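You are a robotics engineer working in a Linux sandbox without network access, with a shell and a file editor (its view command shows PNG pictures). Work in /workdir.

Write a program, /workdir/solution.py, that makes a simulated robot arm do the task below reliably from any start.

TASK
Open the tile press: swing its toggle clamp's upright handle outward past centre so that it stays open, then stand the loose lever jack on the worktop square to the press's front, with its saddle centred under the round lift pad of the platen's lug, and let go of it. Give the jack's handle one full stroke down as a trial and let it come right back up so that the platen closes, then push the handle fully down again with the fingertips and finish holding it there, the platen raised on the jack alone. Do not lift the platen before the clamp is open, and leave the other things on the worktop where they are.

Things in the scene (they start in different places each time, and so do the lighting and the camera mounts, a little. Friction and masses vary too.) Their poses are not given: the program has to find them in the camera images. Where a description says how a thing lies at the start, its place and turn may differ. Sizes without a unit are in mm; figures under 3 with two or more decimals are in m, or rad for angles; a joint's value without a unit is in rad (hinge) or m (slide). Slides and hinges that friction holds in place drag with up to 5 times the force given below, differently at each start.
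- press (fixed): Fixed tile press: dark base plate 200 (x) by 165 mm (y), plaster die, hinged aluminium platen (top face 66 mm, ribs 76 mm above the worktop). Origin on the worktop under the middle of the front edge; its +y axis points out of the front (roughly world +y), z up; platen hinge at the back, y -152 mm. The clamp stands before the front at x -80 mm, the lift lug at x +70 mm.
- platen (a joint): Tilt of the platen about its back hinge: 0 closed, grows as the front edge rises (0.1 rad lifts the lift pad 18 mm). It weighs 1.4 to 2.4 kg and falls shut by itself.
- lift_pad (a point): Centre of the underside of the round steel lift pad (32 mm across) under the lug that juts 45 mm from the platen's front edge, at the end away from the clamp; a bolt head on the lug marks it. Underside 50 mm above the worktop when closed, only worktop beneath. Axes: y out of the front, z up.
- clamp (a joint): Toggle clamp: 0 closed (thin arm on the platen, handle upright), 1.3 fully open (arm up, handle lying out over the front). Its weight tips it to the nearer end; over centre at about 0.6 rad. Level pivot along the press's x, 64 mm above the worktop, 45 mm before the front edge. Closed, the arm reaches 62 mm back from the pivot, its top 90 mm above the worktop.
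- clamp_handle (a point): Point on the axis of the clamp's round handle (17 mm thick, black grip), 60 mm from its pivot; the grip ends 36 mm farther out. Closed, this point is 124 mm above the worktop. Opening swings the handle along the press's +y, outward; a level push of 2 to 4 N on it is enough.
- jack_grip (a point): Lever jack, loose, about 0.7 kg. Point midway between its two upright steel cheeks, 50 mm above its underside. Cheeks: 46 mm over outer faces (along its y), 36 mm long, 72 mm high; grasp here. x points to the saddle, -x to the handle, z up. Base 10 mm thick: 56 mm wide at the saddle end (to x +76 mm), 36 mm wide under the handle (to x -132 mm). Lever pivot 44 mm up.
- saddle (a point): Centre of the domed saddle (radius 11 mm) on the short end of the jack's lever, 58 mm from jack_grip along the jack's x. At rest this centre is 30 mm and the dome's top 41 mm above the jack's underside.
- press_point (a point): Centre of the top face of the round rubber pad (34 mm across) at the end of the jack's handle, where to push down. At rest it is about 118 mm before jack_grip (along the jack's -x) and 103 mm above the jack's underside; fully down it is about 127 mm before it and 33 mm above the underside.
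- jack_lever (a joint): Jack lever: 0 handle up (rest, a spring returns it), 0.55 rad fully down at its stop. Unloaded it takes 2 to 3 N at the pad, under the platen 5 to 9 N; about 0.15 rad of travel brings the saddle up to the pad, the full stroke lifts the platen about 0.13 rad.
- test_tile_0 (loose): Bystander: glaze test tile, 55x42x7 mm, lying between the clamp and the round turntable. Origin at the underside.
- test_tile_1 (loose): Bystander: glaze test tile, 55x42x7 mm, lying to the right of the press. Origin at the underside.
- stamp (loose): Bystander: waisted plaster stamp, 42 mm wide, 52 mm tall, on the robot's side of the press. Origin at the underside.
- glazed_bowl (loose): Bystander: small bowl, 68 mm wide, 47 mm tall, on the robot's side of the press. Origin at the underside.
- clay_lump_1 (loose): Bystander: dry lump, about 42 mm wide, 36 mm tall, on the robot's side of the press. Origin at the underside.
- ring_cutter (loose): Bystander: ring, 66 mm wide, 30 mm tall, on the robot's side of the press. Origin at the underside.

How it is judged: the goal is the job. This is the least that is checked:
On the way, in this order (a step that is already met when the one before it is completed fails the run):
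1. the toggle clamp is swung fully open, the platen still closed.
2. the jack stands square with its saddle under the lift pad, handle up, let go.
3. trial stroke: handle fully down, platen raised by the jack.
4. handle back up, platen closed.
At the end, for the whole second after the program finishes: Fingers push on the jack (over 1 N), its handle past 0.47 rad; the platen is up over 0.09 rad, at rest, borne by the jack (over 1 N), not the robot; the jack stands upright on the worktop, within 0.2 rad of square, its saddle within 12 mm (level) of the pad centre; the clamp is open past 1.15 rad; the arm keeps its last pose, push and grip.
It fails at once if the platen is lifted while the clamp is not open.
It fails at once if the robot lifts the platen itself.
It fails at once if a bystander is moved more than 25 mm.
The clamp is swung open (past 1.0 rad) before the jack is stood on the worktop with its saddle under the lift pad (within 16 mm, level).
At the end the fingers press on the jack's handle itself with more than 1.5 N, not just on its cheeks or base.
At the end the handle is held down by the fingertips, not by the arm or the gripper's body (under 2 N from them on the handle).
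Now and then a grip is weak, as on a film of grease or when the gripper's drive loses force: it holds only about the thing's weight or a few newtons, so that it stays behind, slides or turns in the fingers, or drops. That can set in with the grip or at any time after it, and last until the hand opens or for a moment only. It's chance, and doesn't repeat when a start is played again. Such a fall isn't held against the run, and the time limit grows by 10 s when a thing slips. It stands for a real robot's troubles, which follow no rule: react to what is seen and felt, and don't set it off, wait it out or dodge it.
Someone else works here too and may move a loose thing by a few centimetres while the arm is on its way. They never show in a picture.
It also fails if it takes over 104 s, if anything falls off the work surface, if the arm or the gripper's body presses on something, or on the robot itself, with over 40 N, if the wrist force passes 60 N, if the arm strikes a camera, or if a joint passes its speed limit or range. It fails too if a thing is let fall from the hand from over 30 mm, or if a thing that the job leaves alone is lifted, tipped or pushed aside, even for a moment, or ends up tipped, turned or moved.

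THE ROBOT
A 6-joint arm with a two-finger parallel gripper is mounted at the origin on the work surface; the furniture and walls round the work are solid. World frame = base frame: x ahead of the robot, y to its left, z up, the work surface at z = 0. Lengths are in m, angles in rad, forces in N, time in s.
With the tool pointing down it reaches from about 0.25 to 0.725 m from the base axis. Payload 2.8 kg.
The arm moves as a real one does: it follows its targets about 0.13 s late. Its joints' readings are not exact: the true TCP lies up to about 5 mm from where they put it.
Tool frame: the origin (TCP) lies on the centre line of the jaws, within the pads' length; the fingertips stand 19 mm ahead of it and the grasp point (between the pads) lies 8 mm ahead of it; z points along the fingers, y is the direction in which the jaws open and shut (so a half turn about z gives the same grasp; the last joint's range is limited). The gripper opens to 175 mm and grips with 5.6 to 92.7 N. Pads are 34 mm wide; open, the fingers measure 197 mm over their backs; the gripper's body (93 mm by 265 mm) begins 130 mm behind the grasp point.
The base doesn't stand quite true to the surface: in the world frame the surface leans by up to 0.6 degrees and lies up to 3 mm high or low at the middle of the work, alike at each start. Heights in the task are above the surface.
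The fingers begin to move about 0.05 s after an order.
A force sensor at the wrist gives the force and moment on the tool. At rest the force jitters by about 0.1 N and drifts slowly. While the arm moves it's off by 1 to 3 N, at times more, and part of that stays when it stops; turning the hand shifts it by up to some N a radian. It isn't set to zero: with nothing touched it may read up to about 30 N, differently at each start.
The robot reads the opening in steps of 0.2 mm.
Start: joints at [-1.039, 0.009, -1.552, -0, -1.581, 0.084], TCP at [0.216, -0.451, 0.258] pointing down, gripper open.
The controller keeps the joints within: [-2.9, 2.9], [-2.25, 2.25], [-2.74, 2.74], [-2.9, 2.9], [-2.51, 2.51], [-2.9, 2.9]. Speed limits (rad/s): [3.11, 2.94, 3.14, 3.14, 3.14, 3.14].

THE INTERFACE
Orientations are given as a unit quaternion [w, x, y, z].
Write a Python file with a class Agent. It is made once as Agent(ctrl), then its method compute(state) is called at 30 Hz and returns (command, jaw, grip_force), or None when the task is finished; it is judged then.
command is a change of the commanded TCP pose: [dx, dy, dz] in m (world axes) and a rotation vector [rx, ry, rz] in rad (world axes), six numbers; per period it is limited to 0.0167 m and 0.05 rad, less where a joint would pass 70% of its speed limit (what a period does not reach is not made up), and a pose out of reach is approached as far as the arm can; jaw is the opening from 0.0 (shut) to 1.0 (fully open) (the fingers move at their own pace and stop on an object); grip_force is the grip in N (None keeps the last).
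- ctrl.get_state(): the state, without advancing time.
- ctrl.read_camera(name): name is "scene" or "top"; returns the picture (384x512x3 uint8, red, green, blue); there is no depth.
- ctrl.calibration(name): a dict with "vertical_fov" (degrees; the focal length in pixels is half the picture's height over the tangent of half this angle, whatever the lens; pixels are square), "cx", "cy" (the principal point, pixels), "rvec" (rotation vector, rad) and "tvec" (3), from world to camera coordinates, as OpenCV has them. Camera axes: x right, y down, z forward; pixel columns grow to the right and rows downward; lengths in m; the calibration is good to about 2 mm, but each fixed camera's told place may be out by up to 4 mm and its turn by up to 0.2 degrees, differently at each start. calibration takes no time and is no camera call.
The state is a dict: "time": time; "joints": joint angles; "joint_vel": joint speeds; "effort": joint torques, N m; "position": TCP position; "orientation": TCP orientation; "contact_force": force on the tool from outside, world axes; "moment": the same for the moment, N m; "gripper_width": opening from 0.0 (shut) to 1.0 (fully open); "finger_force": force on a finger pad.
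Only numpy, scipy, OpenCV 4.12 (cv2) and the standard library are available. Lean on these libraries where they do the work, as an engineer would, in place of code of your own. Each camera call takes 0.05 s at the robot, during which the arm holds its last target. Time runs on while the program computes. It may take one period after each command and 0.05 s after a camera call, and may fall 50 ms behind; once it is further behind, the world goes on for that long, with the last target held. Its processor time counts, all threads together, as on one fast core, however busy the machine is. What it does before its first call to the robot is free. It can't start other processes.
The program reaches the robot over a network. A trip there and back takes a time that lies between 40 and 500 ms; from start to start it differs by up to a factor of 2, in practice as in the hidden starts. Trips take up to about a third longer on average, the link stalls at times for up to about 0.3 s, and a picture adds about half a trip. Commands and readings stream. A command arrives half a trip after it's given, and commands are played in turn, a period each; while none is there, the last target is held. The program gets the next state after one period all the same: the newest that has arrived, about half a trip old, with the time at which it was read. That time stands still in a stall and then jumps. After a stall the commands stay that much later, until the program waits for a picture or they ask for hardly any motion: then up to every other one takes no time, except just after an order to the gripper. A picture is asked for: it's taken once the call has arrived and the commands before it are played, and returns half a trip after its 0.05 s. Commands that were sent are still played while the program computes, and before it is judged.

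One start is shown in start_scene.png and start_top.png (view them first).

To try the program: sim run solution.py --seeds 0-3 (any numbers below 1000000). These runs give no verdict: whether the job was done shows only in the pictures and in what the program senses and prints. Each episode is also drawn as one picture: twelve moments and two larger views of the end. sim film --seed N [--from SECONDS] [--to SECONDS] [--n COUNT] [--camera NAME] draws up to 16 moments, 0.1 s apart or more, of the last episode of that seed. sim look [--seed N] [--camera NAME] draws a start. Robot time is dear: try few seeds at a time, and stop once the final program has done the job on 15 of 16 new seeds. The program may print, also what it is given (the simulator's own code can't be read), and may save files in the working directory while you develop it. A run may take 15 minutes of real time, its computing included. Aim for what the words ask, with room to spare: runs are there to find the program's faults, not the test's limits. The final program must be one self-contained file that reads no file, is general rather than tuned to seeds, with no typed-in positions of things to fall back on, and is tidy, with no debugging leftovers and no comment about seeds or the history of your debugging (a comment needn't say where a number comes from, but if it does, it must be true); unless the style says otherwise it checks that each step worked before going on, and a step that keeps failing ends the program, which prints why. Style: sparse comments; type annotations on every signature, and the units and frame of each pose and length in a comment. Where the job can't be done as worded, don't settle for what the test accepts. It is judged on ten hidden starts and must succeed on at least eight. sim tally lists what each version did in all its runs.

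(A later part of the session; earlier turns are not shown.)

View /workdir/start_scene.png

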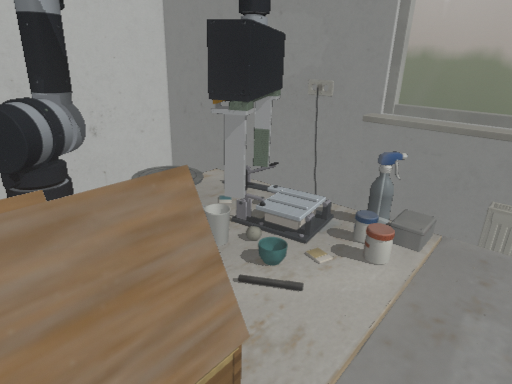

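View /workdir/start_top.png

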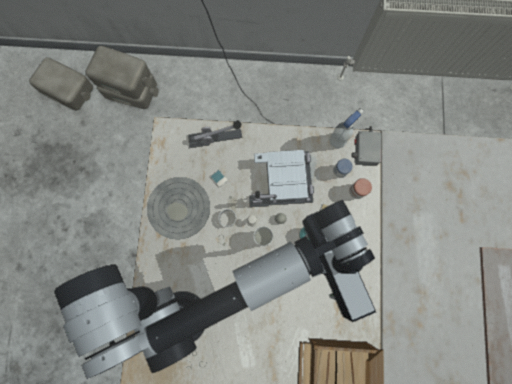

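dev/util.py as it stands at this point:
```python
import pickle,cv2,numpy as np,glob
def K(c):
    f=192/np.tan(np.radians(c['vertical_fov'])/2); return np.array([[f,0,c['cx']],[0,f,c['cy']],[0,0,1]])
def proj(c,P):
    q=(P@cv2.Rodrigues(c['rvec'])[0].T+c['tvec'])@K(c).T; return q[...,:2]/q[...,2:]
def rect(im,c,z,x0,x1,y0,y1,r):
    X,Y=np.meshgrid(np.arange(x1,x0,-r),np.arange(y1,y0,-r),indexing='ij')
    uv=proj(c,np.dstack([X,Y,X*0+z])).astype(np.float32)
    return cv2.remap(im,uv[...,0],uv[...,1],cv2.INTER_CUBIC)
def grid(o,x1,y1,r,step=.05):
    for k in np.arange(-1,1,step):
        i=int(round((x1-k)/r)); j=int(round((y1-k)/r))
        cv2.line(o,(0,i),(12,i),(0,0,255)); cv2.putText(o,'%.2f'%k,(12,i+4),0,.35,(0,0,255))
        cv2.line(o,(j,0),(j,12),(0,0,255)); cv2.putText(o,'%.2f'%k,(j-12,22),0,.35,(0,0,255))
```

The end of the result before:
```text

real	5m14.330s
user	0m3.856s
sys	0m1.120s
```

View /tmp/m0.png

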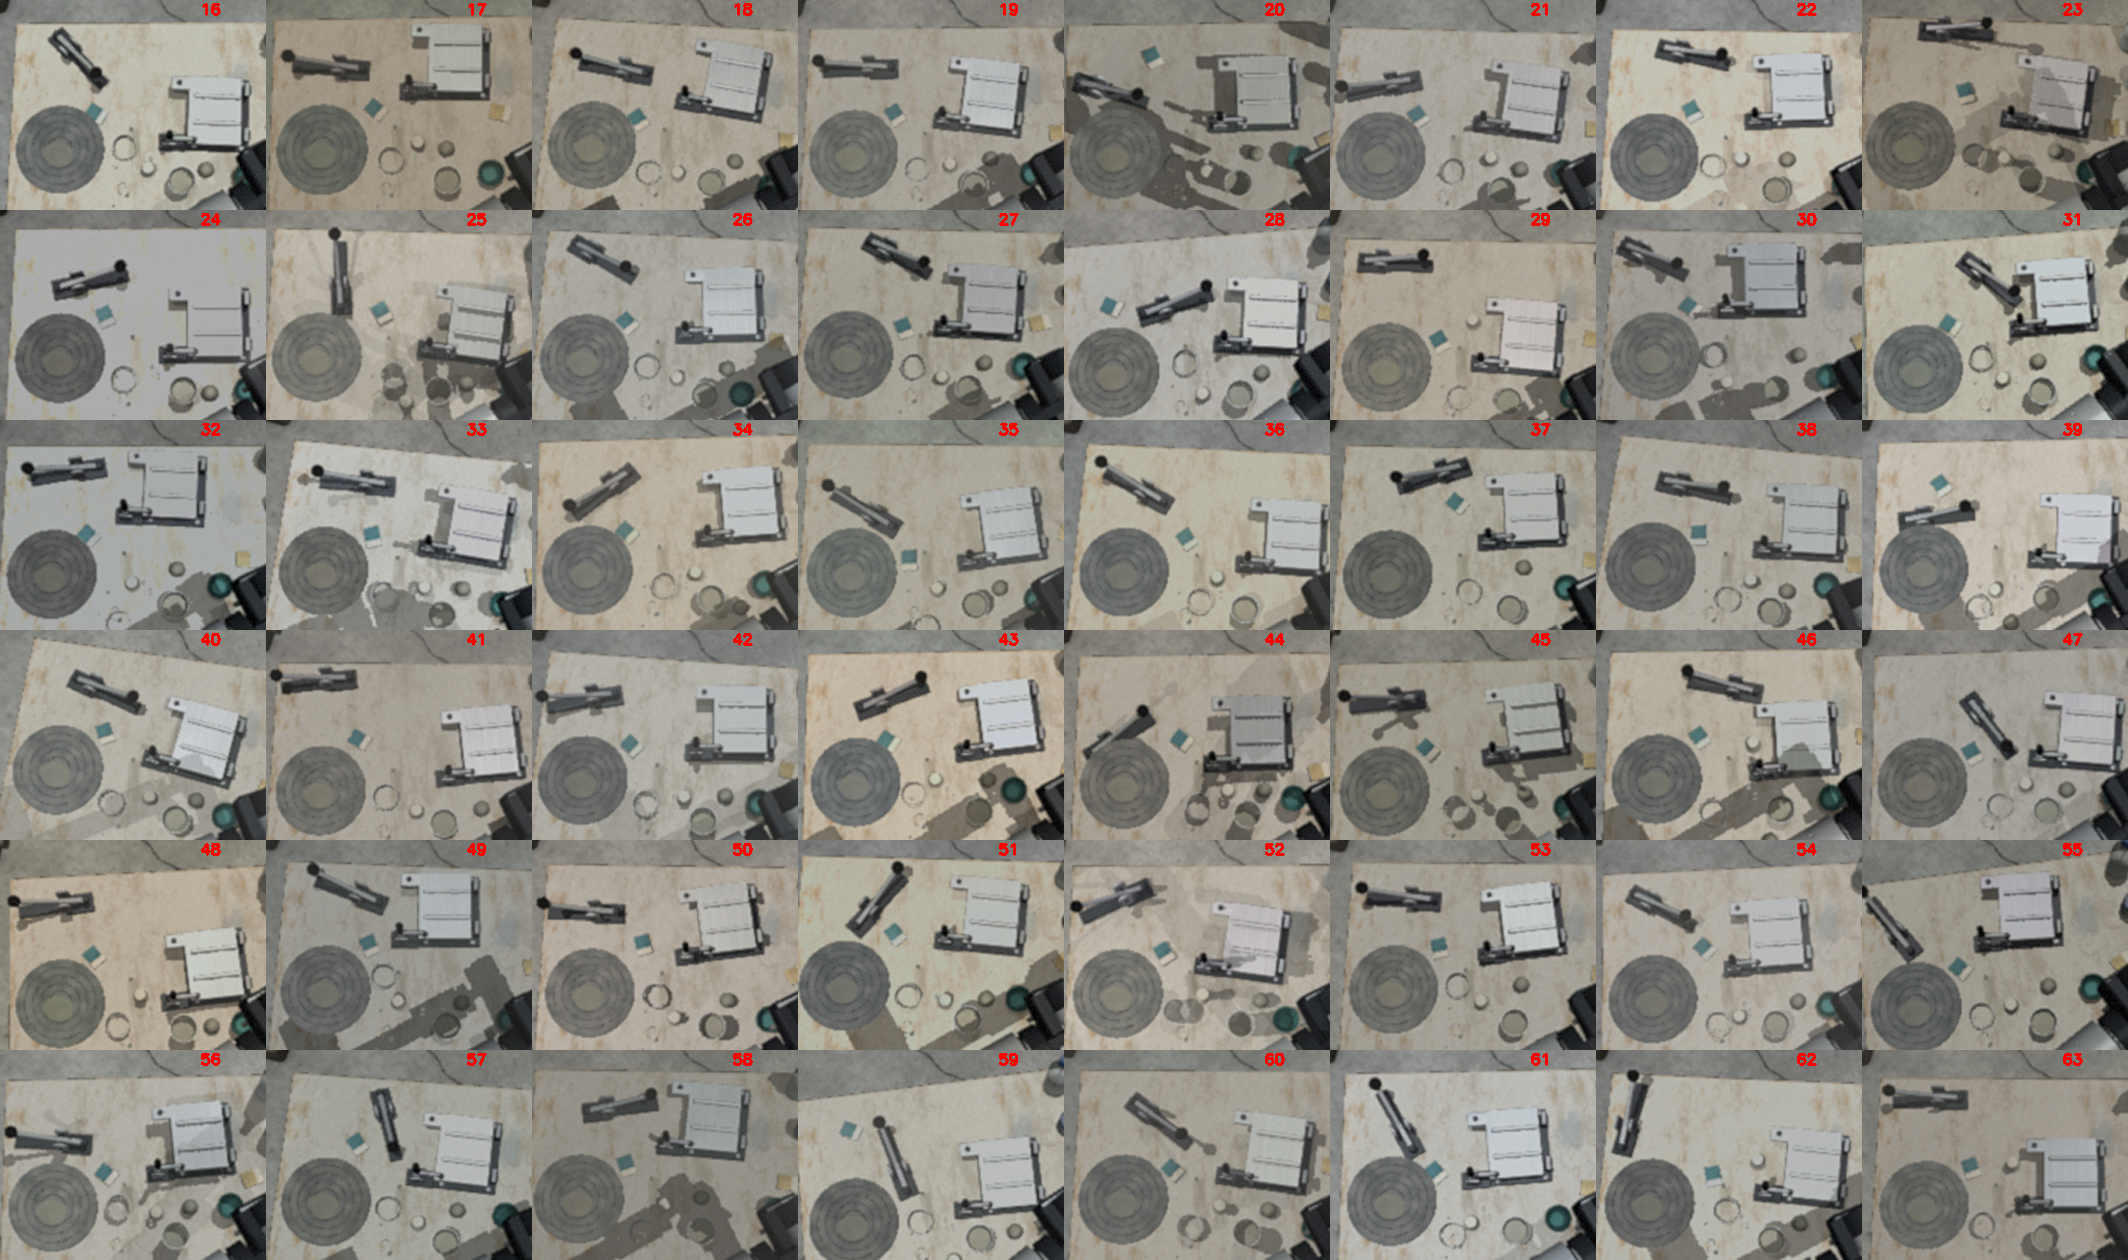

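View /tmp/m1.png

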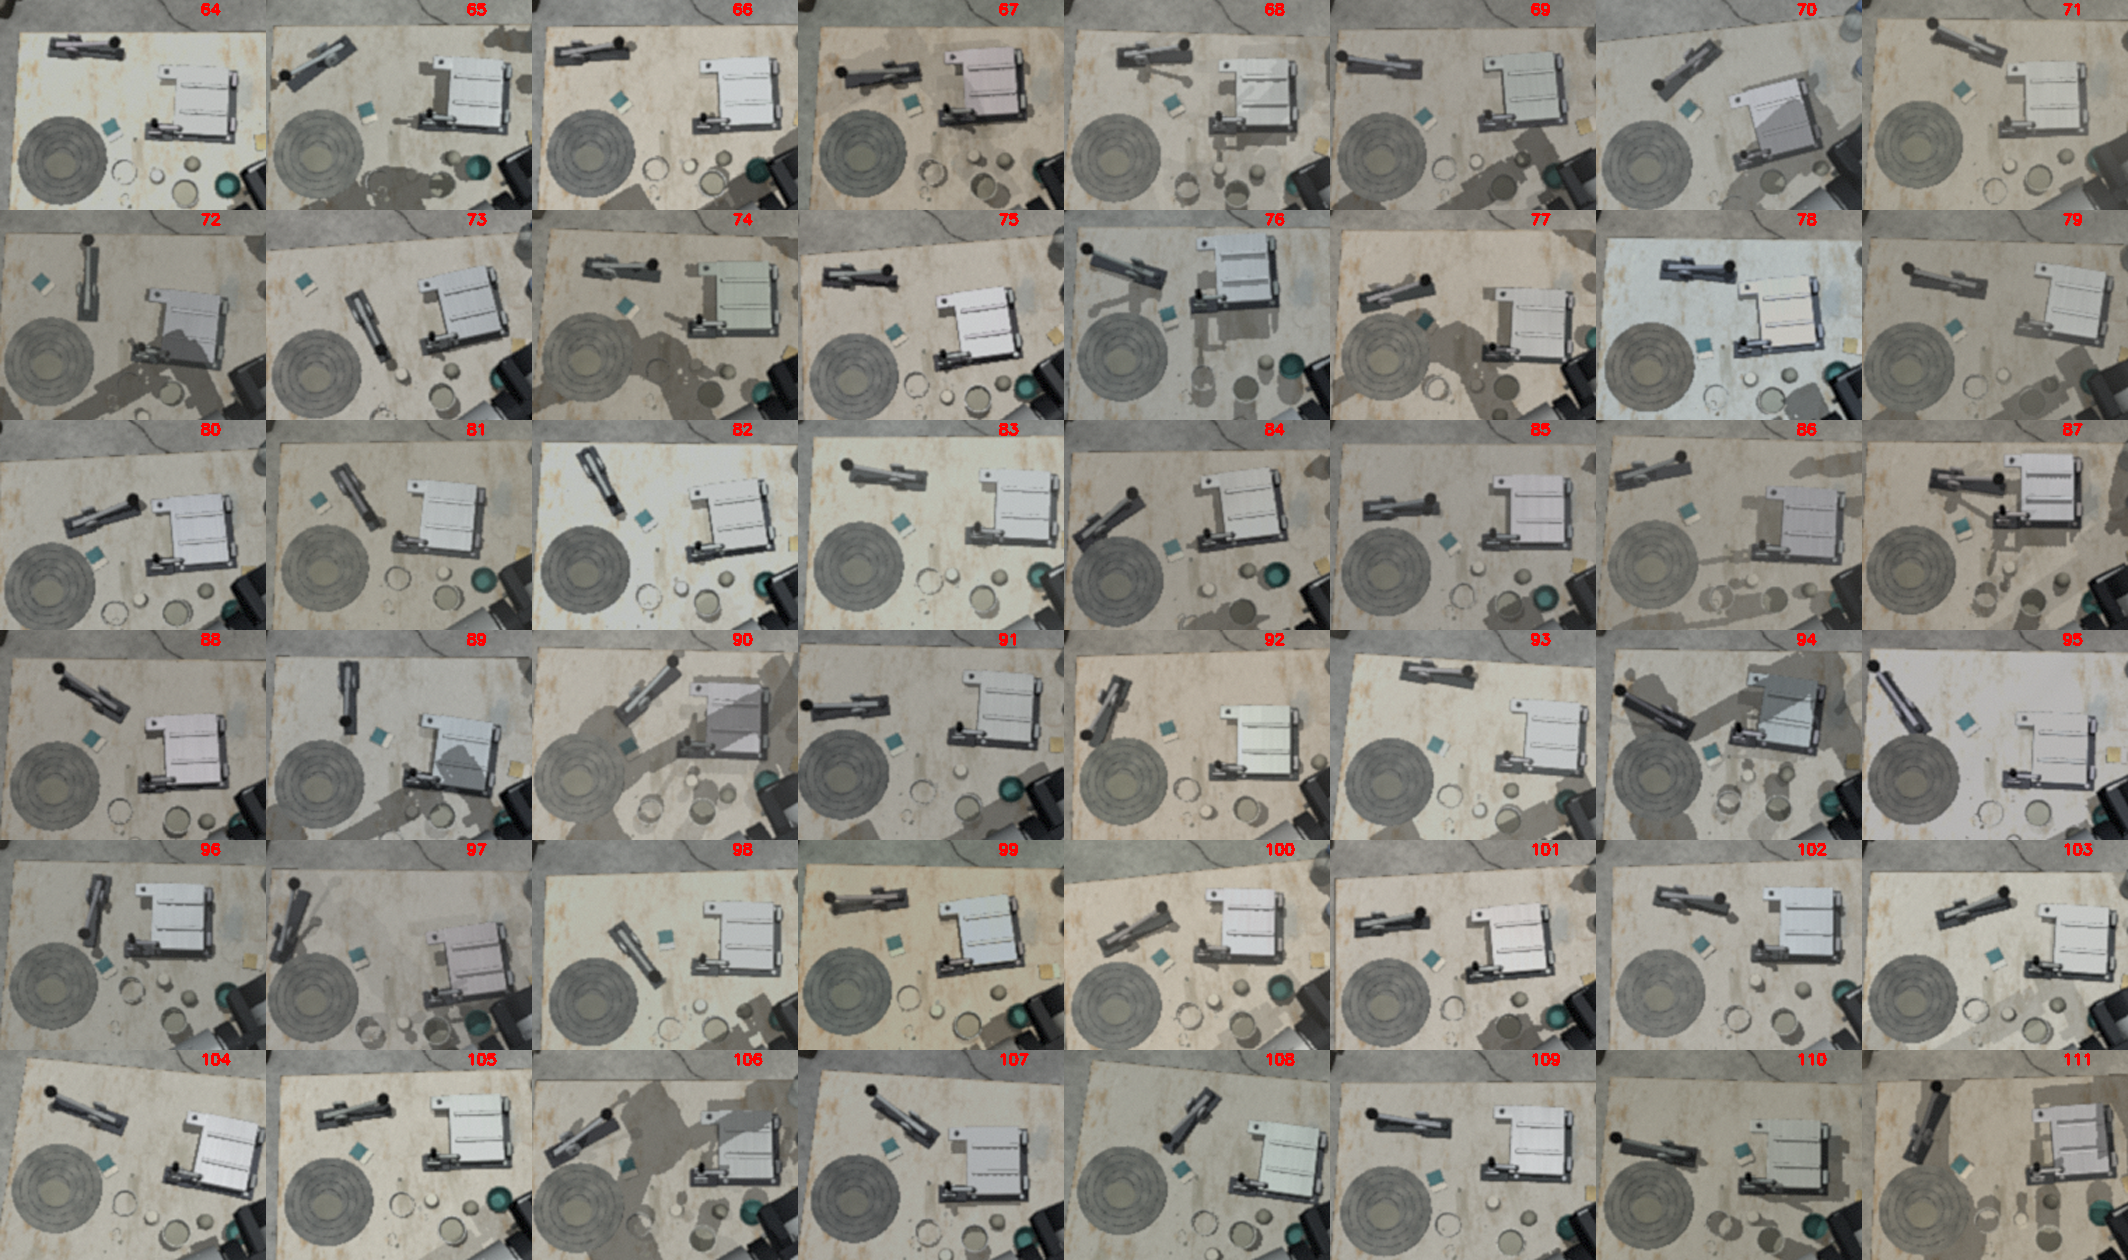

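```bash
cd /workdir; cat > dev/calib_looks.py <<'E'
# offline only: estimate the top camera's pose for `sim look` pictures from the worktop's texture and edges
import sys; sys.path.insert(0,'dev')
from util import *
sh,_=pickle.load(open('dev/data/s04.pkl','rb')); c0=sh[0][2]; Km=K(c0)
def feat(im):
    f=im.astype(np.float32); g=np.log(f[...,0]+8)-np.log(f[...,2]+8)
    return cv2.GaussianBlur(g,(0,0),1.0)-cv2.GaussianBlur(g,(0,0),8)
from scipy.optimize import least_squares
from scipy.ndimage import map_coordinates as mc
X,Y=np.meshgrid(np.arange(-.05,.77,.006),np.arange(-.66,.21,.006)); P=np.c_[X.ravel(),Y.ravel(),0*X.ravel()]
S=[]
for f in sorted(glob.glob('dev/data/s*.pkl')):
    s,_=pickle.load(open(f,'rb')); uv=proj(s[0][2],P); S.append(mc(feat(s[0][1]),uv.T[::-1],order=1))
S=np.array(S); ref=np.median(S,0); sd=S.std(0); keep=(sd<np.percentile(sd,60))&(uv[:,1]<378); P=P[keep]; ref=ref[keep]
from scipy.spatial.transform import Rotation as R
R0=R.from_rotvec(c0['rvec']); 
def cal(q):
    r=R.from_rotvec(q[:3])*R0; e=np.array([.21,-.24,1.398])+q[3:]
    return dict(c0,rvec=r.as_rotvec(),tvec=-r.apply(e))
out={}
for f in sorted(glob.glob('dev/looks/t*.png')):
    s=int(f[-7:-4]); im=cv2.imread(f)[...,::-1].copy(); F=feat(im)
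    best=[]
    for a in np.arange(-.2,.201,.015):
        uv=proj(cal(np.array([0,0,a,0,0,0])),P); T=np.zeros((384,512),np.float32); 
        ok=(uv[:,1]<383)&(uv[:,0]<511); T[uv[ok,1].round().astype(int),uv[ok,0].round().astype(int)]=ref[ok]
        m=cv2.matchTemplate(cv2.copyMakeBorder(np.clip(F,-.08,.08),40,40,40,40,0),T,cv2.TM_CCORR); _,v,_,l=cv2.minMaxLoc(m); best.append((v,a,l))
    v,a,l=max(best); q=np.array([-(l[1]-40)/379,(l[0]-40)/379,a,0,0,0])
    for sg in (2.5,1,0.3):
        G=cv2.GaussianBlur(F,(0,0),sg)
        r=least_squares(lambda q:np.r_[mc(G,proj(cal(q),P).T[::-1],order=1)-ref,q[3:]*2],q,loss='cauchy',f_scale=.03,x_scale=.01,max_nfev=25); q=r.x
    out[s]=(im,cal(q))
    if glob.glob('dev/data/s%02d.pkl'%s):
        t=pickle.load(open('dev/data/s%02d.pkl'%s,'rb'))[0][0][2]; pp=np.array([[.6,0,0],[.6,-.3,0.06]]); print(s,(proj(t,pp)-proj(cal(q),pp)).round(1).ravel(),r.cost)
pickle.dump(out,open('dev/looks/all.pkl','wb'))
E
time python3 dev/calib_looks.py
cat > dev/vision.py <<'E'
from __future__ import annotations

from dataclasses import dataclass
from typing import Callable

import cv2
import numpy as np
from scipy.spatial.transform import Rotation

Array = np.ndarray
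Solid = tuple[int, Array]  # shade number; the two end faces of a prism, 2 x N x 3
MM = 1e-3
DARK, BLACK, STEEL, CHEEK, PLATE, PLASTER, BOLT, RIB = range(1, 9)

S = dict(jw=-22., lw=6., lt=5., px=-118., pz=103., pt=6., pa=.42, ct=8., sx=58., pr=17., bx=76., bh=-132.,
         base=12., foot=68., fw=20., pw=90., pb=-141., pf=0., lz=56., lug=19., bolt=25., boltx=70., br=7., rx=35., hx=60., hw=19., hy=-152., hr=7.,
         gz=98., ay=-17., cw=15., cl=15., cz=72., cy=45., r0=-135., r1=-10., rw=4., die=65., back=-165.)


def wrap(angle: float | Array) -> float | Array:
    return (angle + np.pi) % (2 * np.pi) - np.pi


def place(pose: Array, points: Array) -> Array:
    """Points (m, own frame) of a thing at pose (x, y in m, yaw in rad; world) to the world frame."""
    c, s = np.cos(pose[2]), np.sin(pose[2])
    out = np.array(points, float)
    out[..., :2] = out[..., :2] @ np.array([[c, s], [-s, c]]) + pose[:2]
    return out


def box(shade: int, x: tuple, y: tuple, z: tuple) -> Solid:
    """Extents in mm, own frame; the solid in m."""
    ring = [(x[0], y[0]), (x[1], y[0]), (x[1], y[1]), (x[0], y[1])]
    return shade, np.array([[(*p, h) for p in ring] for h in z]) * MM


def disc(shade: int, x: float, y: float, radius: float, z: tuple) -> Solid:
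    """Upright cylinder in mm, own frame; the solid in m."""
    turn = np.arange(12) * np.pi / 6
    return shade, np.array([[(x + radius * np.cos(a), y + radius * np.sin(a), h) for a in turn] for h in z]) * MM


def hinged(solids: list[Solid], pivot: tuple, rotvec: tuple) -> list[Solid]:
    """Turn solids by rotvec (rad) about pivot (mm), both in their own frame."""
    matrix, centre = cv2.Rodrigues(np.array(rotvec, float))[0], np.array(pivot) * MM
    return [(shade, (ends - centre) @ matrix.T + centre) for shade, ends in solids]


def jack_model(lever: float = 0.0) -> list[list[Solid]]:
    s=S
    pad = hinged([disc(BLACK, s['px'], 0, s['pr'], (s['pz'] - s['pt'], s['pz']))], (s['px'], 0, s['pz']), (0, s['pa'], 0))
    w,t=s['lw'],s['lt']
    bars = hinged([box(STEEL, (-125, 0), (-w, w), (44 - t, 44 + t))], (0, 0, 44), (0, s.get('ha',.39), 0))
    bars += hinged([box(STEEL, (0, s.get('sl',55)), (-w, w), (44 - t, 44 + t))], (0, 0, 44), (0, s.get('sa',.24), 0))
    dome = [disc(BOLT, s['sx'], 0, 10, (24, 37))]
    turn = ((0, 0, 44), (0, -lever, 0))
    cheeks = [box(CHEEK, (-18, 18), y, (10, s.get('ch',70))) for y in ((-23, -23+s['ct']), (23-s['ct'], 23))]
    return [[box(DARK, (s['bh'], s['jw']), (-18, 18), (0, 10)), box(DARK, (s['jw'], s['bx']), (-28, 28), (0, 10))],
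            hinged(dome, *turn), cheeks + hinged(bars, *turn), hinged(pad, *turn)]


def press_model(clamp: float = 0.0, tilt: float = 0.0) -> list[list[Solid]]:
    s=S
    lift = ((0, -152, 60), (tilt, 0, 0))
    swing = ((-80, 45, 64), (-clamp, 0, 0))
    b=s['base']
    return [
        [box(DARK, (-100, 100), (s['back'], s.get('front',0)), (0, b)), box(DARK, (-100, -100+2*s['fw']), (s.get('front',0), s['foot']), (0, b))],
        [box(PLASTER, (-s['die'], s['die']), (-130, -15), (b, 50))]
        + [box(DARK, (x - s['hw'], x + s['hw']), (-160, -144), (b, 55)) for x in (-s['hx'], s['hx'])],
        hinged([box(PLATE, (-s['pw'], s['pw']), (s['pb'], s['pf']), (s['lz'], 66)), box(PLATE, (70-s['lug'], 70+s['lug']), (s['pf'], s.get('le',45)), (s['lz'], 66))], *lift)
        + [box(STEEL, (x - s['hw'], x + s['hw']), (s['hy']-s['hr'], s['hy']+s['hr']), (55, 66)) for x in (-s['hx'], s['hx'])]
        + [box(CHEEK, (x - 3, x + 3), (s['cy']-s['cl'], s['cy']+s['cl']), (b, s['cz'])) for x in (-80-s['cw']+3, -80+s['cw']-3)],
        hinged([box(RIB, (x - s['rw'], x + s['rw']), (s['r0'], s['r1']), (66, 76)) for x in (-s['rx'], s['rx'])]
               + [disc(BOLT, s['boltx'], s['bolt'], s['br'], (66, 71))], *lift),
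        hinged([disc(BLACK, -80, s['ay']+5, 8, (66, 76))], *swing),
        hinged([box(STEEL, (-85, -75), (s['ay'], 45), (80, 90)), box(STEEL, (-85, -75), (40, 50), (64, 100))], *swing),
        hinged([disc(BLACK, -80, s.get('gy',45), 8.5, (s['gz'], 160))], *swing)]


class View:
    def __init__(self, picture: Array, calibration: dict) -> None:
        self.picture = picture.astype(np.float32)
        self.grey = self.picture.mean(2)
        focal = picture.shape[0] / 2 / np.tan(np.radians(calibration["vertical_fov"]) / 2)
        lens = np.array([[focal, 0, calibration["cx"]], [0, focal, calibration["cy"]], [0, 0, 1]])
        turn = cv2.Rodrigues(np.asarray(calibration["rvec"], float))[0]
        self.matrix = lens @ np.c_[turn, calibration["tvec"]]
        self.eye = -turn.T @ calibration["tvec"]  # m, world
        self.clear = np.ones(picture.shape[:2], np.uint8)

    def project(self, points: Array) -> Array:
        """Points (m, world) to pixels."""
        rays = points @ self.matrix[:, :3].T + self.matrix[:, 3]
        return rays[..., :2] / rays[..., 2:]

    def ground(self, pixels: Array, height: float) -> Array:
        """Where the rays of pixels reach height: x, y (m, world)."""
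        rays = np.c_[pixels, np.ones(len(pixels))] @ np.linalg.inv(self.matrix[:, :3]).T
        return (self.eye + rays * (height - self.eye[2]) / rays[:, 2:])[:, :2]

    def sample(self, image: Array, points: Array) -> Array:
        """Values of image at an A x B grid of points (m, world)."""
        return cv2.remap(image, self.project(points).astype(np.float32), None, cv2.INTER_LINEAR,
                         borderMode=cv2.BORDER_REPLICATE)


FINE = 4
SHADES = 18


def draw(view: View, layers: list[list[Solid]], pose: Array, corner: Array, size: Array) -> Array:
    """Shade numbers, FINE to a pixel, of a model at pose (x, y in m, yaw in rad; world) in a window (pixels)."""
    labels = np.zeros(size[::-1] * FINE, np.uint8)
    for layer in layers:
        solids = [(shade, place(pose, ends)) for shade, ends in layer]
        for shade, ends in sorted(solids, key=lambda s: -np.linalg.norm(s[1].mean((0, 1)) - view.eye)):
            pixels = (((view.project(ends) - corner + 0.5) * FINE - 0.5) * 16).astype(np.int32)
            cv2.fillConvexPoly(labels, cv2.convexHull(pixels.reshape(-1, 2)), 2 * shade + 1, shift=4)
            cv2.fillConvexPoly(labels, pixels[1], 2 * shade, shift=4)
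    return labels


def band(image: Array) -> Array:
    return cv2.GaussianBlur(image, (0, 0), 0.5) - cv2.GaussianBlur(image, (0, 0), 2.0)


def fit(view: View, layers: list[list[Solid]], pose: Array, rounds: int = 6, free: int = 3, debug=None) -> tuple[Array, float]:
    pose = np.array(pose, float)
    pixels = view.project(place(pose, np.vstack([ends.reshape(-1, 3) for layer in layers for _, ends in layer])))
    corner = np.maximum(pixels.min(0).astype(int) - 8, 0)
    size = np.minimum(pixels.max(0).astype(int) + 9, view.grey.shape[::-1]) - corner
    window = np.s_[corner[1]:corner[1] + size[1], corner[0]:corner[0] + size[0]]
    seen = band(view.picture[window])
    cells = (np.arange(size[1] * FINE)[:, None] // FINE * size[0] + np.arange(size[0] * FINE) // FINE) * SHADES

    def cover(at: Array) -> Array:
        counts = np.bincount((cells + draw(view, layers, at, corner, size)).ravel(), minlength=size.prod() * SHADES)
        return cv2.GaussianBlur(counts.reshape(size[1], size[0], SHADES).astype(np.float32) / FINE ** 2, (0, 0), S.get('blur',0.6))

    def painted(at: Array, colours: Array) -> Array:
        table = np.zeros((256, 1, 3), np.float32); table[1:SHADES, 0] = colours
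        fine = cv2.LUT(cv2.merge([draw(view, layers, at, corner, size)] * 3), table)
        return band(cv2.GaussianBlur(cv2.resize(fine, tuple(size), interpolation=cv2.INTER_AREA), (0, 0), S.get('blur',0.6)))

    steps = np.diag([0.0012, 0.0012, 0.012])[:free]
    for left in range(rounds, -1, -1):
        shares = cover(pose)
        used = (cv2.dilate((shares[..., 0] < 0.7).astype(np.uint8), np.ones((3, 3))) & view.clear[window]) > 0
        basis, target = band(shares)[used][:, 1:], seen[used]
        weight = np.ones((len(target), 1), np.float32)
        for _ in range(3):
            colours = np.linalg.solve(basis.T @ (basis * weight) + 0.01 * np.eye(SHADES - 1), basis.T @ (target * weight))
            error = target - basis @ colours
            weight = 1 / (1 + (error ** 2).mean(1, keepdims=True) / (0.4 * target.var() + 1e-6))
        if left:
            root = np.sqrt(weight)
            slopes = np.stack([((painted(pose + d, colours) - painted(pose - d, colours))[used] * root).ravel() / 2 for d in steps], 1)
            move = np.linalg.lstsq(slopes, (error * root).ravel(), rcond=None)[0]
            pose += np.clip(1.3 * move, -4, 4) @ steps
    if debug is not None: debug.update(window=window,img=shares[...,1:]@colours,err=(seen-band(shares)[...,1:]@colours)*used[...,None],colours=colours,cost=np.log(1+(error**2).mean(1)/(0.4*target.var())).sum())
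    return pose, float(1 - (error ** 2).sum() / (target ** 2).sum())


def probes(shade: float, x: tuple, y: tuple, z: float, step: float = 9.0) -> Array:
    """Grid of rows (x, y, z in m, own frame; expected brightness) over extents in mm."""
    return np.array([(a * MM, b * MM, z * MM, shade) for a in np.arange(x[0], x[1] + 1, step) for b in np.arange(y[0], y[1] + 1, step)])


JACK_PROBES = np.vstack([
    probes(0.35, (-122, -20), (-10, 10), 10, 10), probes(0.35, (-10, 70), (-20, -20), 10), probes(0.35, (-10, 70), (20, 20), 10),
    probes(0.3, (68, 68), (-18, 18), 10), probes(0.0, (-125, -111), (-7, 7), 103, 7),
    *[probes(1, (-130, -30), (y, y), 0) for y in (-29, 29)], *[probes(1, (20, 80), (y, y), 0) for y in (-38, 38)],
    probes(1, (86, 86), (-27, 27), 0)])
PRESS_PROBES = np.vstack([
    probes(0.3, (-93, -93), (-155, 60), 12), probes(0.3, (-90, -68), (62, 62), 12, 7), probes(0.3, (-30, 30), (-155, -155), 12),
    probes(1, (-75, 75), (-130, -10), 66, 30), probes(1, (-110, -110), (-160, 60), 0, 18), probes(1, (-100, -60), (80, 80), 0),
    probes(1, (-60, 60), (-176, -176), 0, 18), probes(0, (-80, -80), (45, 45), 130), probes(0.3, (69, 71), (24, 26), 70, 2)])


def search(view: View, marks: Array, anchor: Array, yaws: Array, count: int) -> list[Array]:
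    """Likely poses (x, y in m, yaw in rad; world) of a thing that has a black spot at anchor (m, own frame)."""
    smooth = cv2.GaussianBlur(view.grey, (0, 0), 1.0)
    spots = (smooth < 0.45 * cv2.dilate(smooth, np.ones((15, 15)))) & (smooth <= cv2.erode(smooth, np.ones((3, 3))) + 1.5) & (view.clear > 0)
    spots = view.ground(np.argwhere(spots)[:, ::-1], anchor[2])
    spots = spots[(spots[:, 0] > 0.3) & (np.hypot(*spots.T) < 0.85)]
    expected = marks[:, 3] - marks[:, 3].mean()
    ranked = []
    for yaw in yaws:
        origins = spots - place(np.array([0, 0, yaw]), anchor)[:2]
        values = view.sample(smooth, place(np.array([0, 0, yaw]), marks[:, :3]) + np.pad(origins, ((0, 0), (0, 1)))[:, None])
        values -= values.mean(1, keepdims=True)
        scores = values @ expected / (np.linalg.norm(values, axis=1) + 50)
        ranked += [(scores[i], *origins[i], yaw) for i in np.argsort(-scores)[:3]]
    found: list[Array] = []
    for _, *pose in sorted(ranked, reverse=True):
        if len(found) < count and all(np.hypot(*(p[:2] - pose[:2])) > 0.02 or abs(wrap(p[2] - pose[2])) > 0.3 for p in found):
            found.append(np.array(pose))
    return found
E
cat > dev/t1.py <<'E'
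import sys,pickle,glob,time; sys.path.insert(0,'dev')
from vision import *
cv2.setNumThreads(1)
rows=[];res={}
for f in sorted(glob.glob('dev/data/s*.pkl')):
    sh,_=pickle.load(open(f,'rb')); v=View(sh[0][1],sh[0][2]); t=time.process_time(); row=[]
    for m,pr,an,yw in ((jack_model(),JACK_PROBES,np.array([-.118,0,.103]),np.arange(0,6.28,.07)),(press_model(),PRESS_PROBES,np.array([-.08,.045,.13]),np.arange(-.6,.6,.04))):
        c=search(v,pr,an,yw,2); t1=time.process_time()
        d={}; p,sc=fit(v,m,c[0],debug=d); p2,sc2=fit(v,m,c[1])
        print(f[-6:-4],c[0].round(3),p.round(4),round(sc,2),round(sc2,2),round(t1-t,2),round(time.process_time()-t1,2)); t=time.process_time()
        res.setdefault(f,[]).append(p)
        im=v.picture[d['window']]; 
        for a in (im,d['img']+np.median(im[0],0),128+4*d['err']):
            o=np.zeros((85,85,3),np.uint8); a=np.clip(a,0,255)[:85,:85]; o[:a.shape[0],:a.shape[1]]=a; row.append(o)
    rows.append(np.hstack(row))
pickle.dump(res,open('dev/poses.pkl','wb'))
cv2.imwrite('/tmp/m.png',cv2.resize(np.vstack(rows[:5])[...,::-1],None,fx=4,fy=4,interpolation=cv2.INTER_CUBIC))
E
OMP_NUM_THREADS=1 python3 dev/t1.py
```

View /tmp/m.png

```text
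0 [-0.   0.8 -0.4  0.6] 0.4071392127291927
1 [ 1.  -0.7  0.7 -1.1] 0.44449321964456967
2 [0.3 1.1 0.  0.7] 0.46031178758017965
3 [-0.7 -0.1 -0.9 -0.3] 0.42267993762537587
4 [-0.  -1.  -0.1 -1.4] 0.69146857730014
5 [-0.2 -0.2  0.  -0.3] 1.2148840842057174
6 [-0.   0.5 -0.3  0.4] 0.6333162024558465
7 [ 0.2  0.1 -0.2  0.3] 0.599041662776203
8 [-0.2 -0.2  0.1  0.1] 1.7921926031051765
9 [0.1 1.4 0.6 1.4] 0.7665008786465923
11 [-0.3 -1.2 -0.3 -1.2] 0.44256702554045996
00 [0.554 0.13  3.01 ] [0.5547 0.1284 3.0221] 0.66 0.13 0.25 0.09
00 [ 0.553 -0.275 -0.16 ] [ 0.5559 -0.2729 -0.144 ] 0.61 0.04 0.09 0.19
01 [ 0.565 -0.108  2.94 ] [ 0.5626 -0.1093  2.941 ] 0.8 0.13 0.28 0.08
01 [ 0.519 -0.259  0.12 ] [ 0.5215 -0.2559  0.139 ] 0.65 0.15 0.08 0.18
02 [0.586 0.061 2.52 ] [0.5857 0.0581 2.5425] 0.73 0.12 0.26 0.1
02 [ 0.572 -0.286 -0.12 ] [ 0.575  -0.2858 -0.1168] 0.57 0.01 0.09 0.18
03 [0.576 0.063 5.53 ] [0.5723 0.0633 5.5288] 0.71 0.16 0.22 0.09
03 [ 0.575 -0.219  0.04 ] [ 0.5772 -0.2179  0.0313] 0.65 0.04 0.07 0.18
04 [0.647 0.07  1.61 ] [0.6452 0.0702 1.6187] 0.82 0.15 0.22 0.08
04 [ 0.55  -0.258 -0.12 ] [ 0.553  -0.2571 -0.1221] 0.64 0.04 0.07 0.17
05 [0.595 0.003 2.66 ] [0.5947 0.0036 2.647 ] 0.82 0.14 0.22 0.09
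05 [ 0.493 -0.276 -0.04 ] [ 0.4947 -0.2777 -0.0599] 0.57 0.04 0.07 0.16
06 [6.53e-01 2.00e-03 4.55e+00] [6.5460e-01 1.3000e-03 4.5568e+00] 0.82 0.12 0.42 0.09
06 [ 0.556 -0.287 -0.04 ] [ 0.5579 -0.2859 -0.0295] 0.66 0.11 0.09 0.17
07 [0.554 0.025 1.05 ] [0.5555 0.0256 1.0219] 0.85 0.17 0.26 0.09
07 [ 0.582 -0.213 -0.08 ] [ 0.586  -0.2111 -0.0761] 0.59 0.05 0.09 0.17
08 [ 0.625 -0.081  4.2  ] [ 0.6239 -0.0825  4.1904] 0.86 0.19 0.2 0.09
08 [ 0.545 -0.226  0.12 ] [ 0.547  -0.2246  0.092 ] 0.65 0.11 0.07 0.18
09 [0.637 0.108 0.63 ] [0.6347 0.1061 0.6344] 0.81 0.19 0.21 0.08
09 [ 0.509 -0.236  0.08 ] [ 0.5098 -0.2336  0.0885] 0.66 0.04 0.07 0.16
11 [ 0.535 -0.026  1.47 ] [ 0.5347 -0.0258  1.4626] 0.74 0.15 0.53 0.08
11 [ 0.508 -0.219 -0.12 ] [ 0.5084 -0.2173 -0.1456] 0.59 0.09 0.12 0.17

real	2m6.081s
user	6m42.866s
sys	0m5.866s
```

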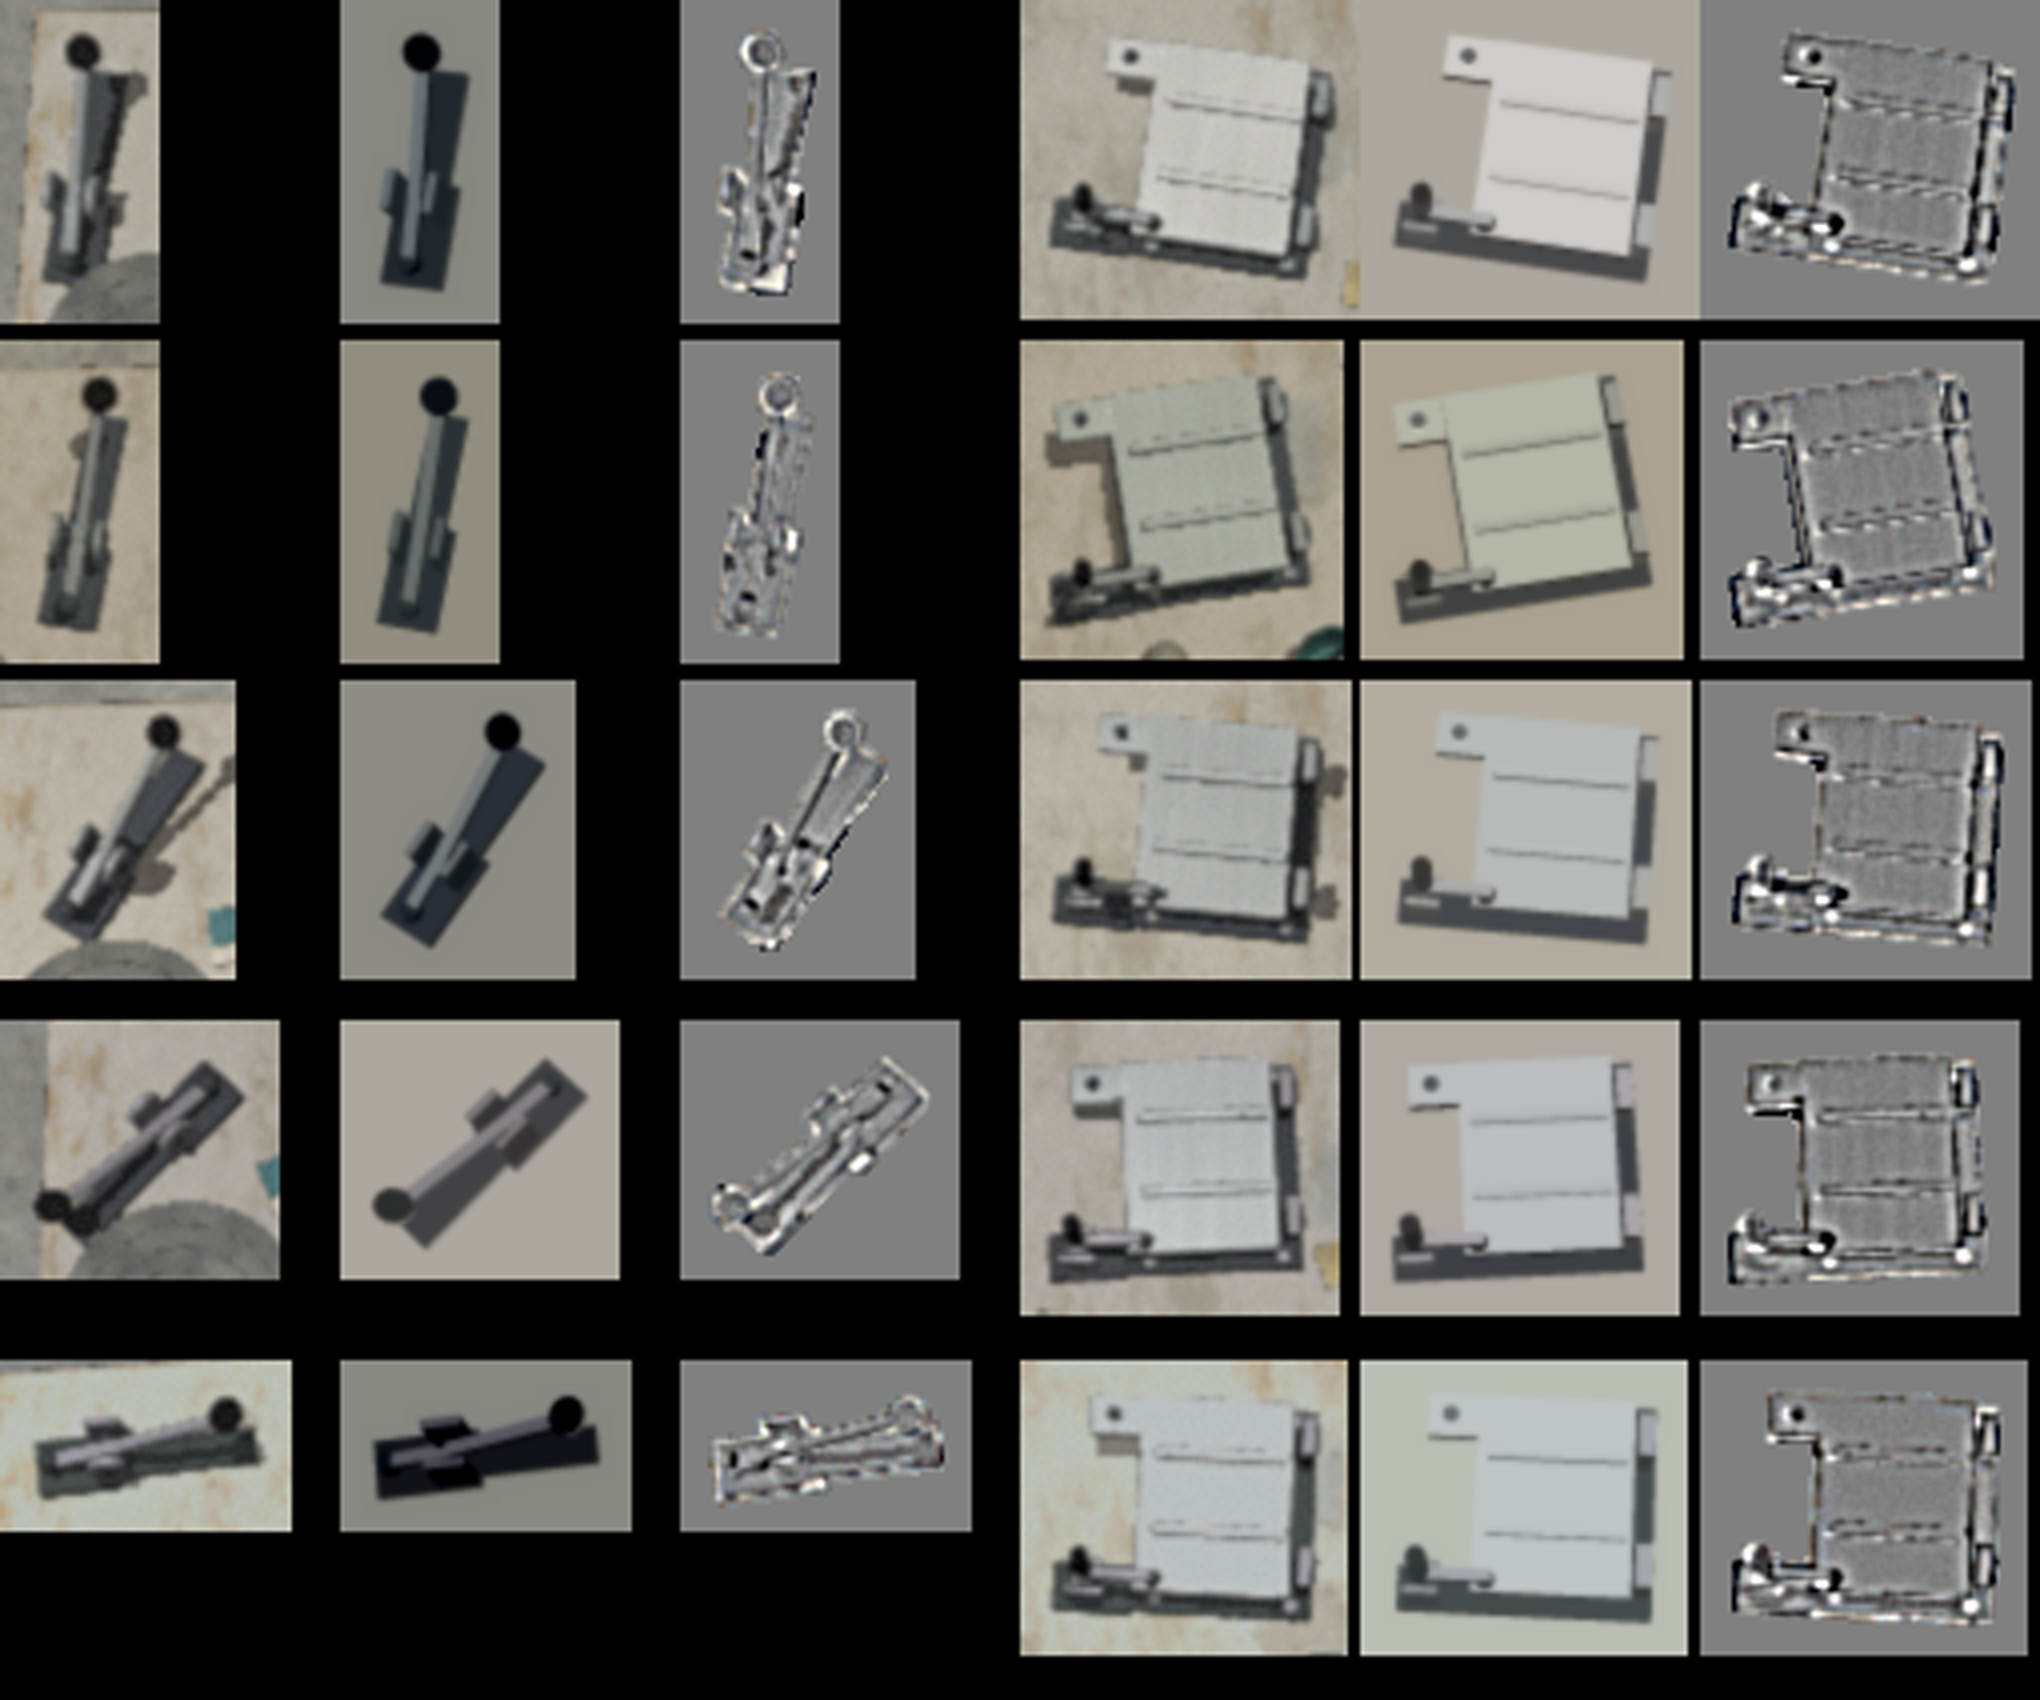

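```bash
cd /workdir; python3 - <<'E'
s=open('dev/vision.py').read()
s=s.replace("""        [box(PLASTER,""","""        [disc(STEEL, -s.get('sbx',88), y, 5, (b, b+4)) for y in (s.get('sb0',-153), s.get('sb1',-15))] + [box(PLASTER,""")
s=s.replace("(-160, -144), (b, 55))","(s.get('hb0',-160), s.get('hb1',-144)), (b, 55))")
s=s.replace("s['ay']+5, 8, (66, 76))","s.get('sy',-14), s.get('sr',8), (66, 76))").replace("box(STEEL, (-85, -75), (s['ay'], 45), (80, 90))","box(STEEL, (-80-s.get('aw',5), -80+s.get('aw',5)), (s['ay'], 45), (80, 90))")
s=s.replace("(-18, 18), y, (10, s.get('ch',70))","(-s.get('cx',18), s.get('cx',18)), y, (10, s.get('ch',70))").replace("(-18, 18), (0, 10))","(-s.get('nw',18), s.get('nw',18)), (0, 10))").replace("(-28, 28), (0, 10))","(-s.get('ww',28), s.get('ww',28)), (0, 10))")
open('dev/vision.py','w').write(s)
E
cat > dev/shape.py <<'E'
import sys,pickle,glob,time; sys.path.insert(0,'dev')
from vision import *
from multiprocessing import Pool
cv2.setNumThreads(1)
L=pickle.load(open('dev/looks/all.pkl','rb'))
views=[View(*pickle.load(open(f,'rb'))[0][0][1:3]) for f in sorted(glob.glob('dev/data/s*.pkl'))]+[View(*L[s]) for s in (12,13,15,16,18,19,21,22,26,27,34,35,36,38,40,43,47,51,54,57,61,64,66)]
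def run(kind):
    if kind==0:
        M=jack_model; P=[search(v,JACK_PROBES,np.array([-.118,0,.103]),np.arange(0,6.28,.07),1)[0] for v in views]
        for k,x in dict(ha=.39,sl=55,sa=.24,ch=70,cx=18,nw=18,ww=28,blur=.6).items(): S[k]=x
        keys='jw lw lt px pt pa ct sx pr bx bh ha sl sa ch cx nw ww blur'.split()
    else:
        M=press_model; P=[search(v,PRESS_PROBES,np.array([-.08,.045,.13]),np.arange(-.6,.6,.04),1)[0] for v in views]
        for k,x in dict(front=0,le=45,sbx=88,sb0=-153,sb1=-15,hb0=-160,hb1=-144,sy=-14,sr=8,aw=5,blur=.6).items(): S[k]=x
        keys='base foot fw pw pb pf lz lug bolt boltx br rx hx hw hy hr gz ay cw cl cz cy r0 r1 rw back front le sbx sb0 sb1 hb0 hb1 sy sr aw blur'.split()
    def cost(): m=M(); return -np.mean([fit(v,m,p,0)[1] for v,p in zip(views,P)])
    for it,st in enumerate((2,2,1,1,1,.5)):
        P=[fit(v,M(),p)[0] for v,p in zip(views,P)]; c=cost()
        for k in keys:
            d=st*(.03 if k in('pa','ha','sa','blur') else 1)
            for sg in (1,-1):
                moved=False
                for _ in range(3):
                    S[k]+=sg*d; n=cost()
                    if n<c-2e-4: c=n; moved=True
                    else: S[k]-=sg*d; break
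                if moved: break
        print(kind,round(c,3),{k:round(S[k],2) for k in keys},flush=True)
with Pool(2) as p: p.map(run,[0,1])
E
time OMP_NUM_THREADS=1 OPENBLAS_NUM_THREADS=1 python3 dev/shape.py
```

```text
0 -0.852 {'jw': -16.0, 'lw': 6.0, 'lt': 5.0, 'px': -118.0, 'pt': 2.0, 'pa': 0.36, 'ct': 6.0, 'sx': 58.0, 'pr': 17.0, 'bx': 76.0, 'bh': -132.0, 'ha': 0.45, 'sl': 51, 'sa': 0.24, 'ch': 70, 'cx': 16, 'nw': 18, 'ww': 28, 'blur': 0.72}
0 -0.864 {'jw': -10.0, 'lw': 6.0, 'lt': 5.0, 'px': -118.0, 'pt': 2.0, 'pa': 0.36, 'ct': 6.0, 'sx': 58.0, 'pr': 17.0, 'bx': 76.0, 'bh': -132.0, 'ha': 0.45, 'sl': 51, 'sa': 0.24, 'ch': 72, 'cx': 16, 'nw': 18, 'ww': 28, 'blur': 0.72}
1 -0.803 {'base': 12.0, 'foot': 74.0, 'fw': 22.0, 'pw': 90.0, 'pb': -139.0, 'pf': -2.0, 'lz': 56.0, 'lug': 19.0, 'bolt': 23.0, 'boltx': 70.0, 'br': 7.0, 'rx': 35.0, 'hx': 60.0, 'hw': 17.0, 'hy': -156.0, 'hr': 9.0, 'gz': 100.0, 'ay': -17.0, 'cw': 15.0, 'cl': 15.0, 'cz': 72.0, 'cy': 43.0, 'r0': -135.0, 'r1': -16.0, 'rw': 4.0, 'back': -165.0, 'front': 0, 'le': 39, 'sbx': 88, 'sb0': -147, 'sb1': -21, 'hb0': -160, 'hb1': -146, 'sy': -18, 'sr': 6, 'aw': 5, 'blur': 0.72}
0 -0.872 {'jw': -7.0, 'lw': 6.0, 'lt': 5.0, 'px': -118.0, 'pt': 2.0, 'pa': 0.36, 'ct': 6.0, 'sx': 58.0, 'pr': 16.0, 'bx': 76.0, 'bh': -132.0, 'ha': 0.45, 'sl': 50, 'sa': 0.24, 'ch': 72, 'cx': 16, 'nw': 18, 'ww': 28, 'blur': 0.72}
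0 -0.877 {'jw': -4.0, 'lw': 6.0, 'lt': 5.0, 'px': -118.0, 'pt': 2.0, 'pa': 0.3, 'ct': 6.0, 'sx': 58.0, 'pr': 16.0, 'bx': 76.0, 'bh': -131.0, 'ha': 0.45, 'sl': 50, 'sa': 0.24, 'ch': 72, 'cx': 16, 'nw': 18, 'ww': 28, 'blur': 0.72}
0 -0.878 {'jw': -4.0, 'lw': 6.0, 'lt': 6.0, 'px': -118.0, 'pt': 2.0, 'pa': 0.3, 'ct': 6.0, 'sx': 58.0, 'pr': 16.0, 'bx': 76.0, 'bh': -131.0, 'ha': 0.42, 'sl': 50, 'sa': 0.24, 'ch': 72, 'cx': 16, 'nw': 18, 'ww': 28, 'blur': 0.72}
1 -0.812 {'base': 10.0, 'foot': 74.0, 'fw': 22.0, 'pw': 90.0, 'pb': -139.0, 'pf': -2.0, 'lz': 56.0, 'lug': 19.0, 'bolt': 23.0, 'boltx': 70.0, 'br': 7.0, 'rx': 35.0, 'hx': 60.0, 'hw': 17.0, 'hy': -156.0, 'hr': 9.0, 'gz': 106.0, 'ay': -17.0, 'cw': 15.0, 'cl': 15.0, 'cz': 72.0, 'cy': 43.0, 'r0': -135.0, 'r1': -16.0, 'rw': 4.0, 'back': -165.0, 'front': 0, 'le': 39, 'sbx': 88, 'sb0': -147, 'sb1': -21, 'hb0': -160, 'hb1': -146, 'sy': -18, 'sr': 6, 'aw': 5, 'blur': 0.72}
0 -0.881 {'jw': -4.0, 'lw': 5.5, 'lt': 6.5, 'px': -118.0, 'pt': 2.0, 'pa': 0.3, 'ct': 6.5, 'sx': 58.0, 'pr': 16.0, 'bx': 76.0, 'bh': -131.0, 'ha': 0.42, 'sl': 50.0, 'sa': 0.24, 'ch': 72.0, 'cx': 15.5, 'nw': 18.0, 'ww': 27.5, 'blur': 0.72}
1 -0.815 {'base': 10.0, 'foot': 74.0, 'fw': 22.0, 'pw': 90.0, 'pb': -139.0, 'pf': -2.0, 'lz': 56.0, 'lug': 19.0, 'bolt': 23.0, 'boltx': 69.0, 'br': 7.0, 'rx': 35.0, 'hx': 60.0, 'hw': 17.0, 'hy': -156.0, 'hr': 9.0, 'gz': 106.0, 'ay': -17.0, 'cw': 15.0, 'cl': 15.0, 'cz': 72.0, 'cy': 43.0, 'r0': -135.0, 'r1': -16.0, 'rw': 4.0, 'back': -166.0, 'front': 0, 'le': 39, 'sbx': 88, 'sb0': -146, 'sb1': -21, 'hb0': -160, 'hb1': -146, 'sy': -18, 'sr': 7, 'aw': 4, 'blur': 0.72}
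1 -0.817 {'base': 8.0, 'foot': 74.0, 'fw': 22.0, 'pw': 90.0, 'pb': -139.0, 'pf': -2.0, 'lz': 55.0, 'lug': 19.0, 'bolt': 23.0, 'boltx': 69.0, 'br': 7.0, 'rx': 35.0, 'hx': 60.0, 'hw': 17.0, 'hy': -156.0, 'hr': 9.0, 'gz': 106.0, 'ay': -17.0, 'cw': 15.0, 'cl': 15.0, 'cz': 72.0, 'cy': 43.0, 'r0': -135.0, 'r1': -16.0, 'rw': 4.0, 'back': -166.0, 'front': 0, 'le': 39, 'sbx': 88, 'sb0': -146, 'sb1': -21, 'hb0': -160, 'hb1': -147, 'sy': -18, 'sr': 7, 'aw': 4, 'blur': 0.72}
1 -0.817 {'base': 7.0, 'foot': 74.0, 'fw': 22.0, 'pw': 90.0, 'pb': -139.0, 'pf': -2.0, 'lz': 55.0, 'lug': 19.0, 'bolt': 23.0, 'boltx': 69.0, 'br': 7.0, 'rx': 35.0, 'hx': 60.0, 'hw': 16.0, 'hy': -156.0, 'hr': 9.0, 'gz': 106.0, 'ay': -17.0, 'cw': 15.0, 'cl': 15.0, 'cz': 72.0, 'cy': 43.0, 'r0': -135.0, 'r1': -16.0, 'rw': 4.0, 'back': -166.0, 'front': 0, 'le': 39, 'sbx': 88, 'sb0': -147, 'sb1': -21, 'hb0': -160, 'hb1': -147, 'sy': -18, 'sr': 7, 'aw': 4, 'blur': 0.72}
1 -0.819 {'base': 7.0, 'foot': 74.0, 'fw': 22.0, 'pw': 89.5, 'pb': -138.5, 'pf': -2.0, 'lz': 55.0, 'lug': 18.5, 'bolt': 23.0, 'boltx': 69.0, 'br': 7.0, 'rx': 35.0, 'hx': 60.0, 'hw': 16.0, 'hy': -156.0, 'hr': 8.5, 'gz': 106.0, 'ay': -17.0, 'cw': 15.5, 'cl': 15.0, 'cz': 72.0, 'cy': 43.0, 'r0': -135.0, 'r1': -16.0, 'rw': 4.0, 'back': -166.0, 'front': 0.0, 'le': 39.0, 'sbx': 88.0, 'sb0': -147.0, 'sb1': -21.0, 'hb0': -160.0, 'hb1': -147.0, 'sy': -18.0, 'sr': 7.0, 'aw': 4.0, 'blur': 0.72}

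real	1m47.419s
user	2m30.886s
sys	0m3.125s
```

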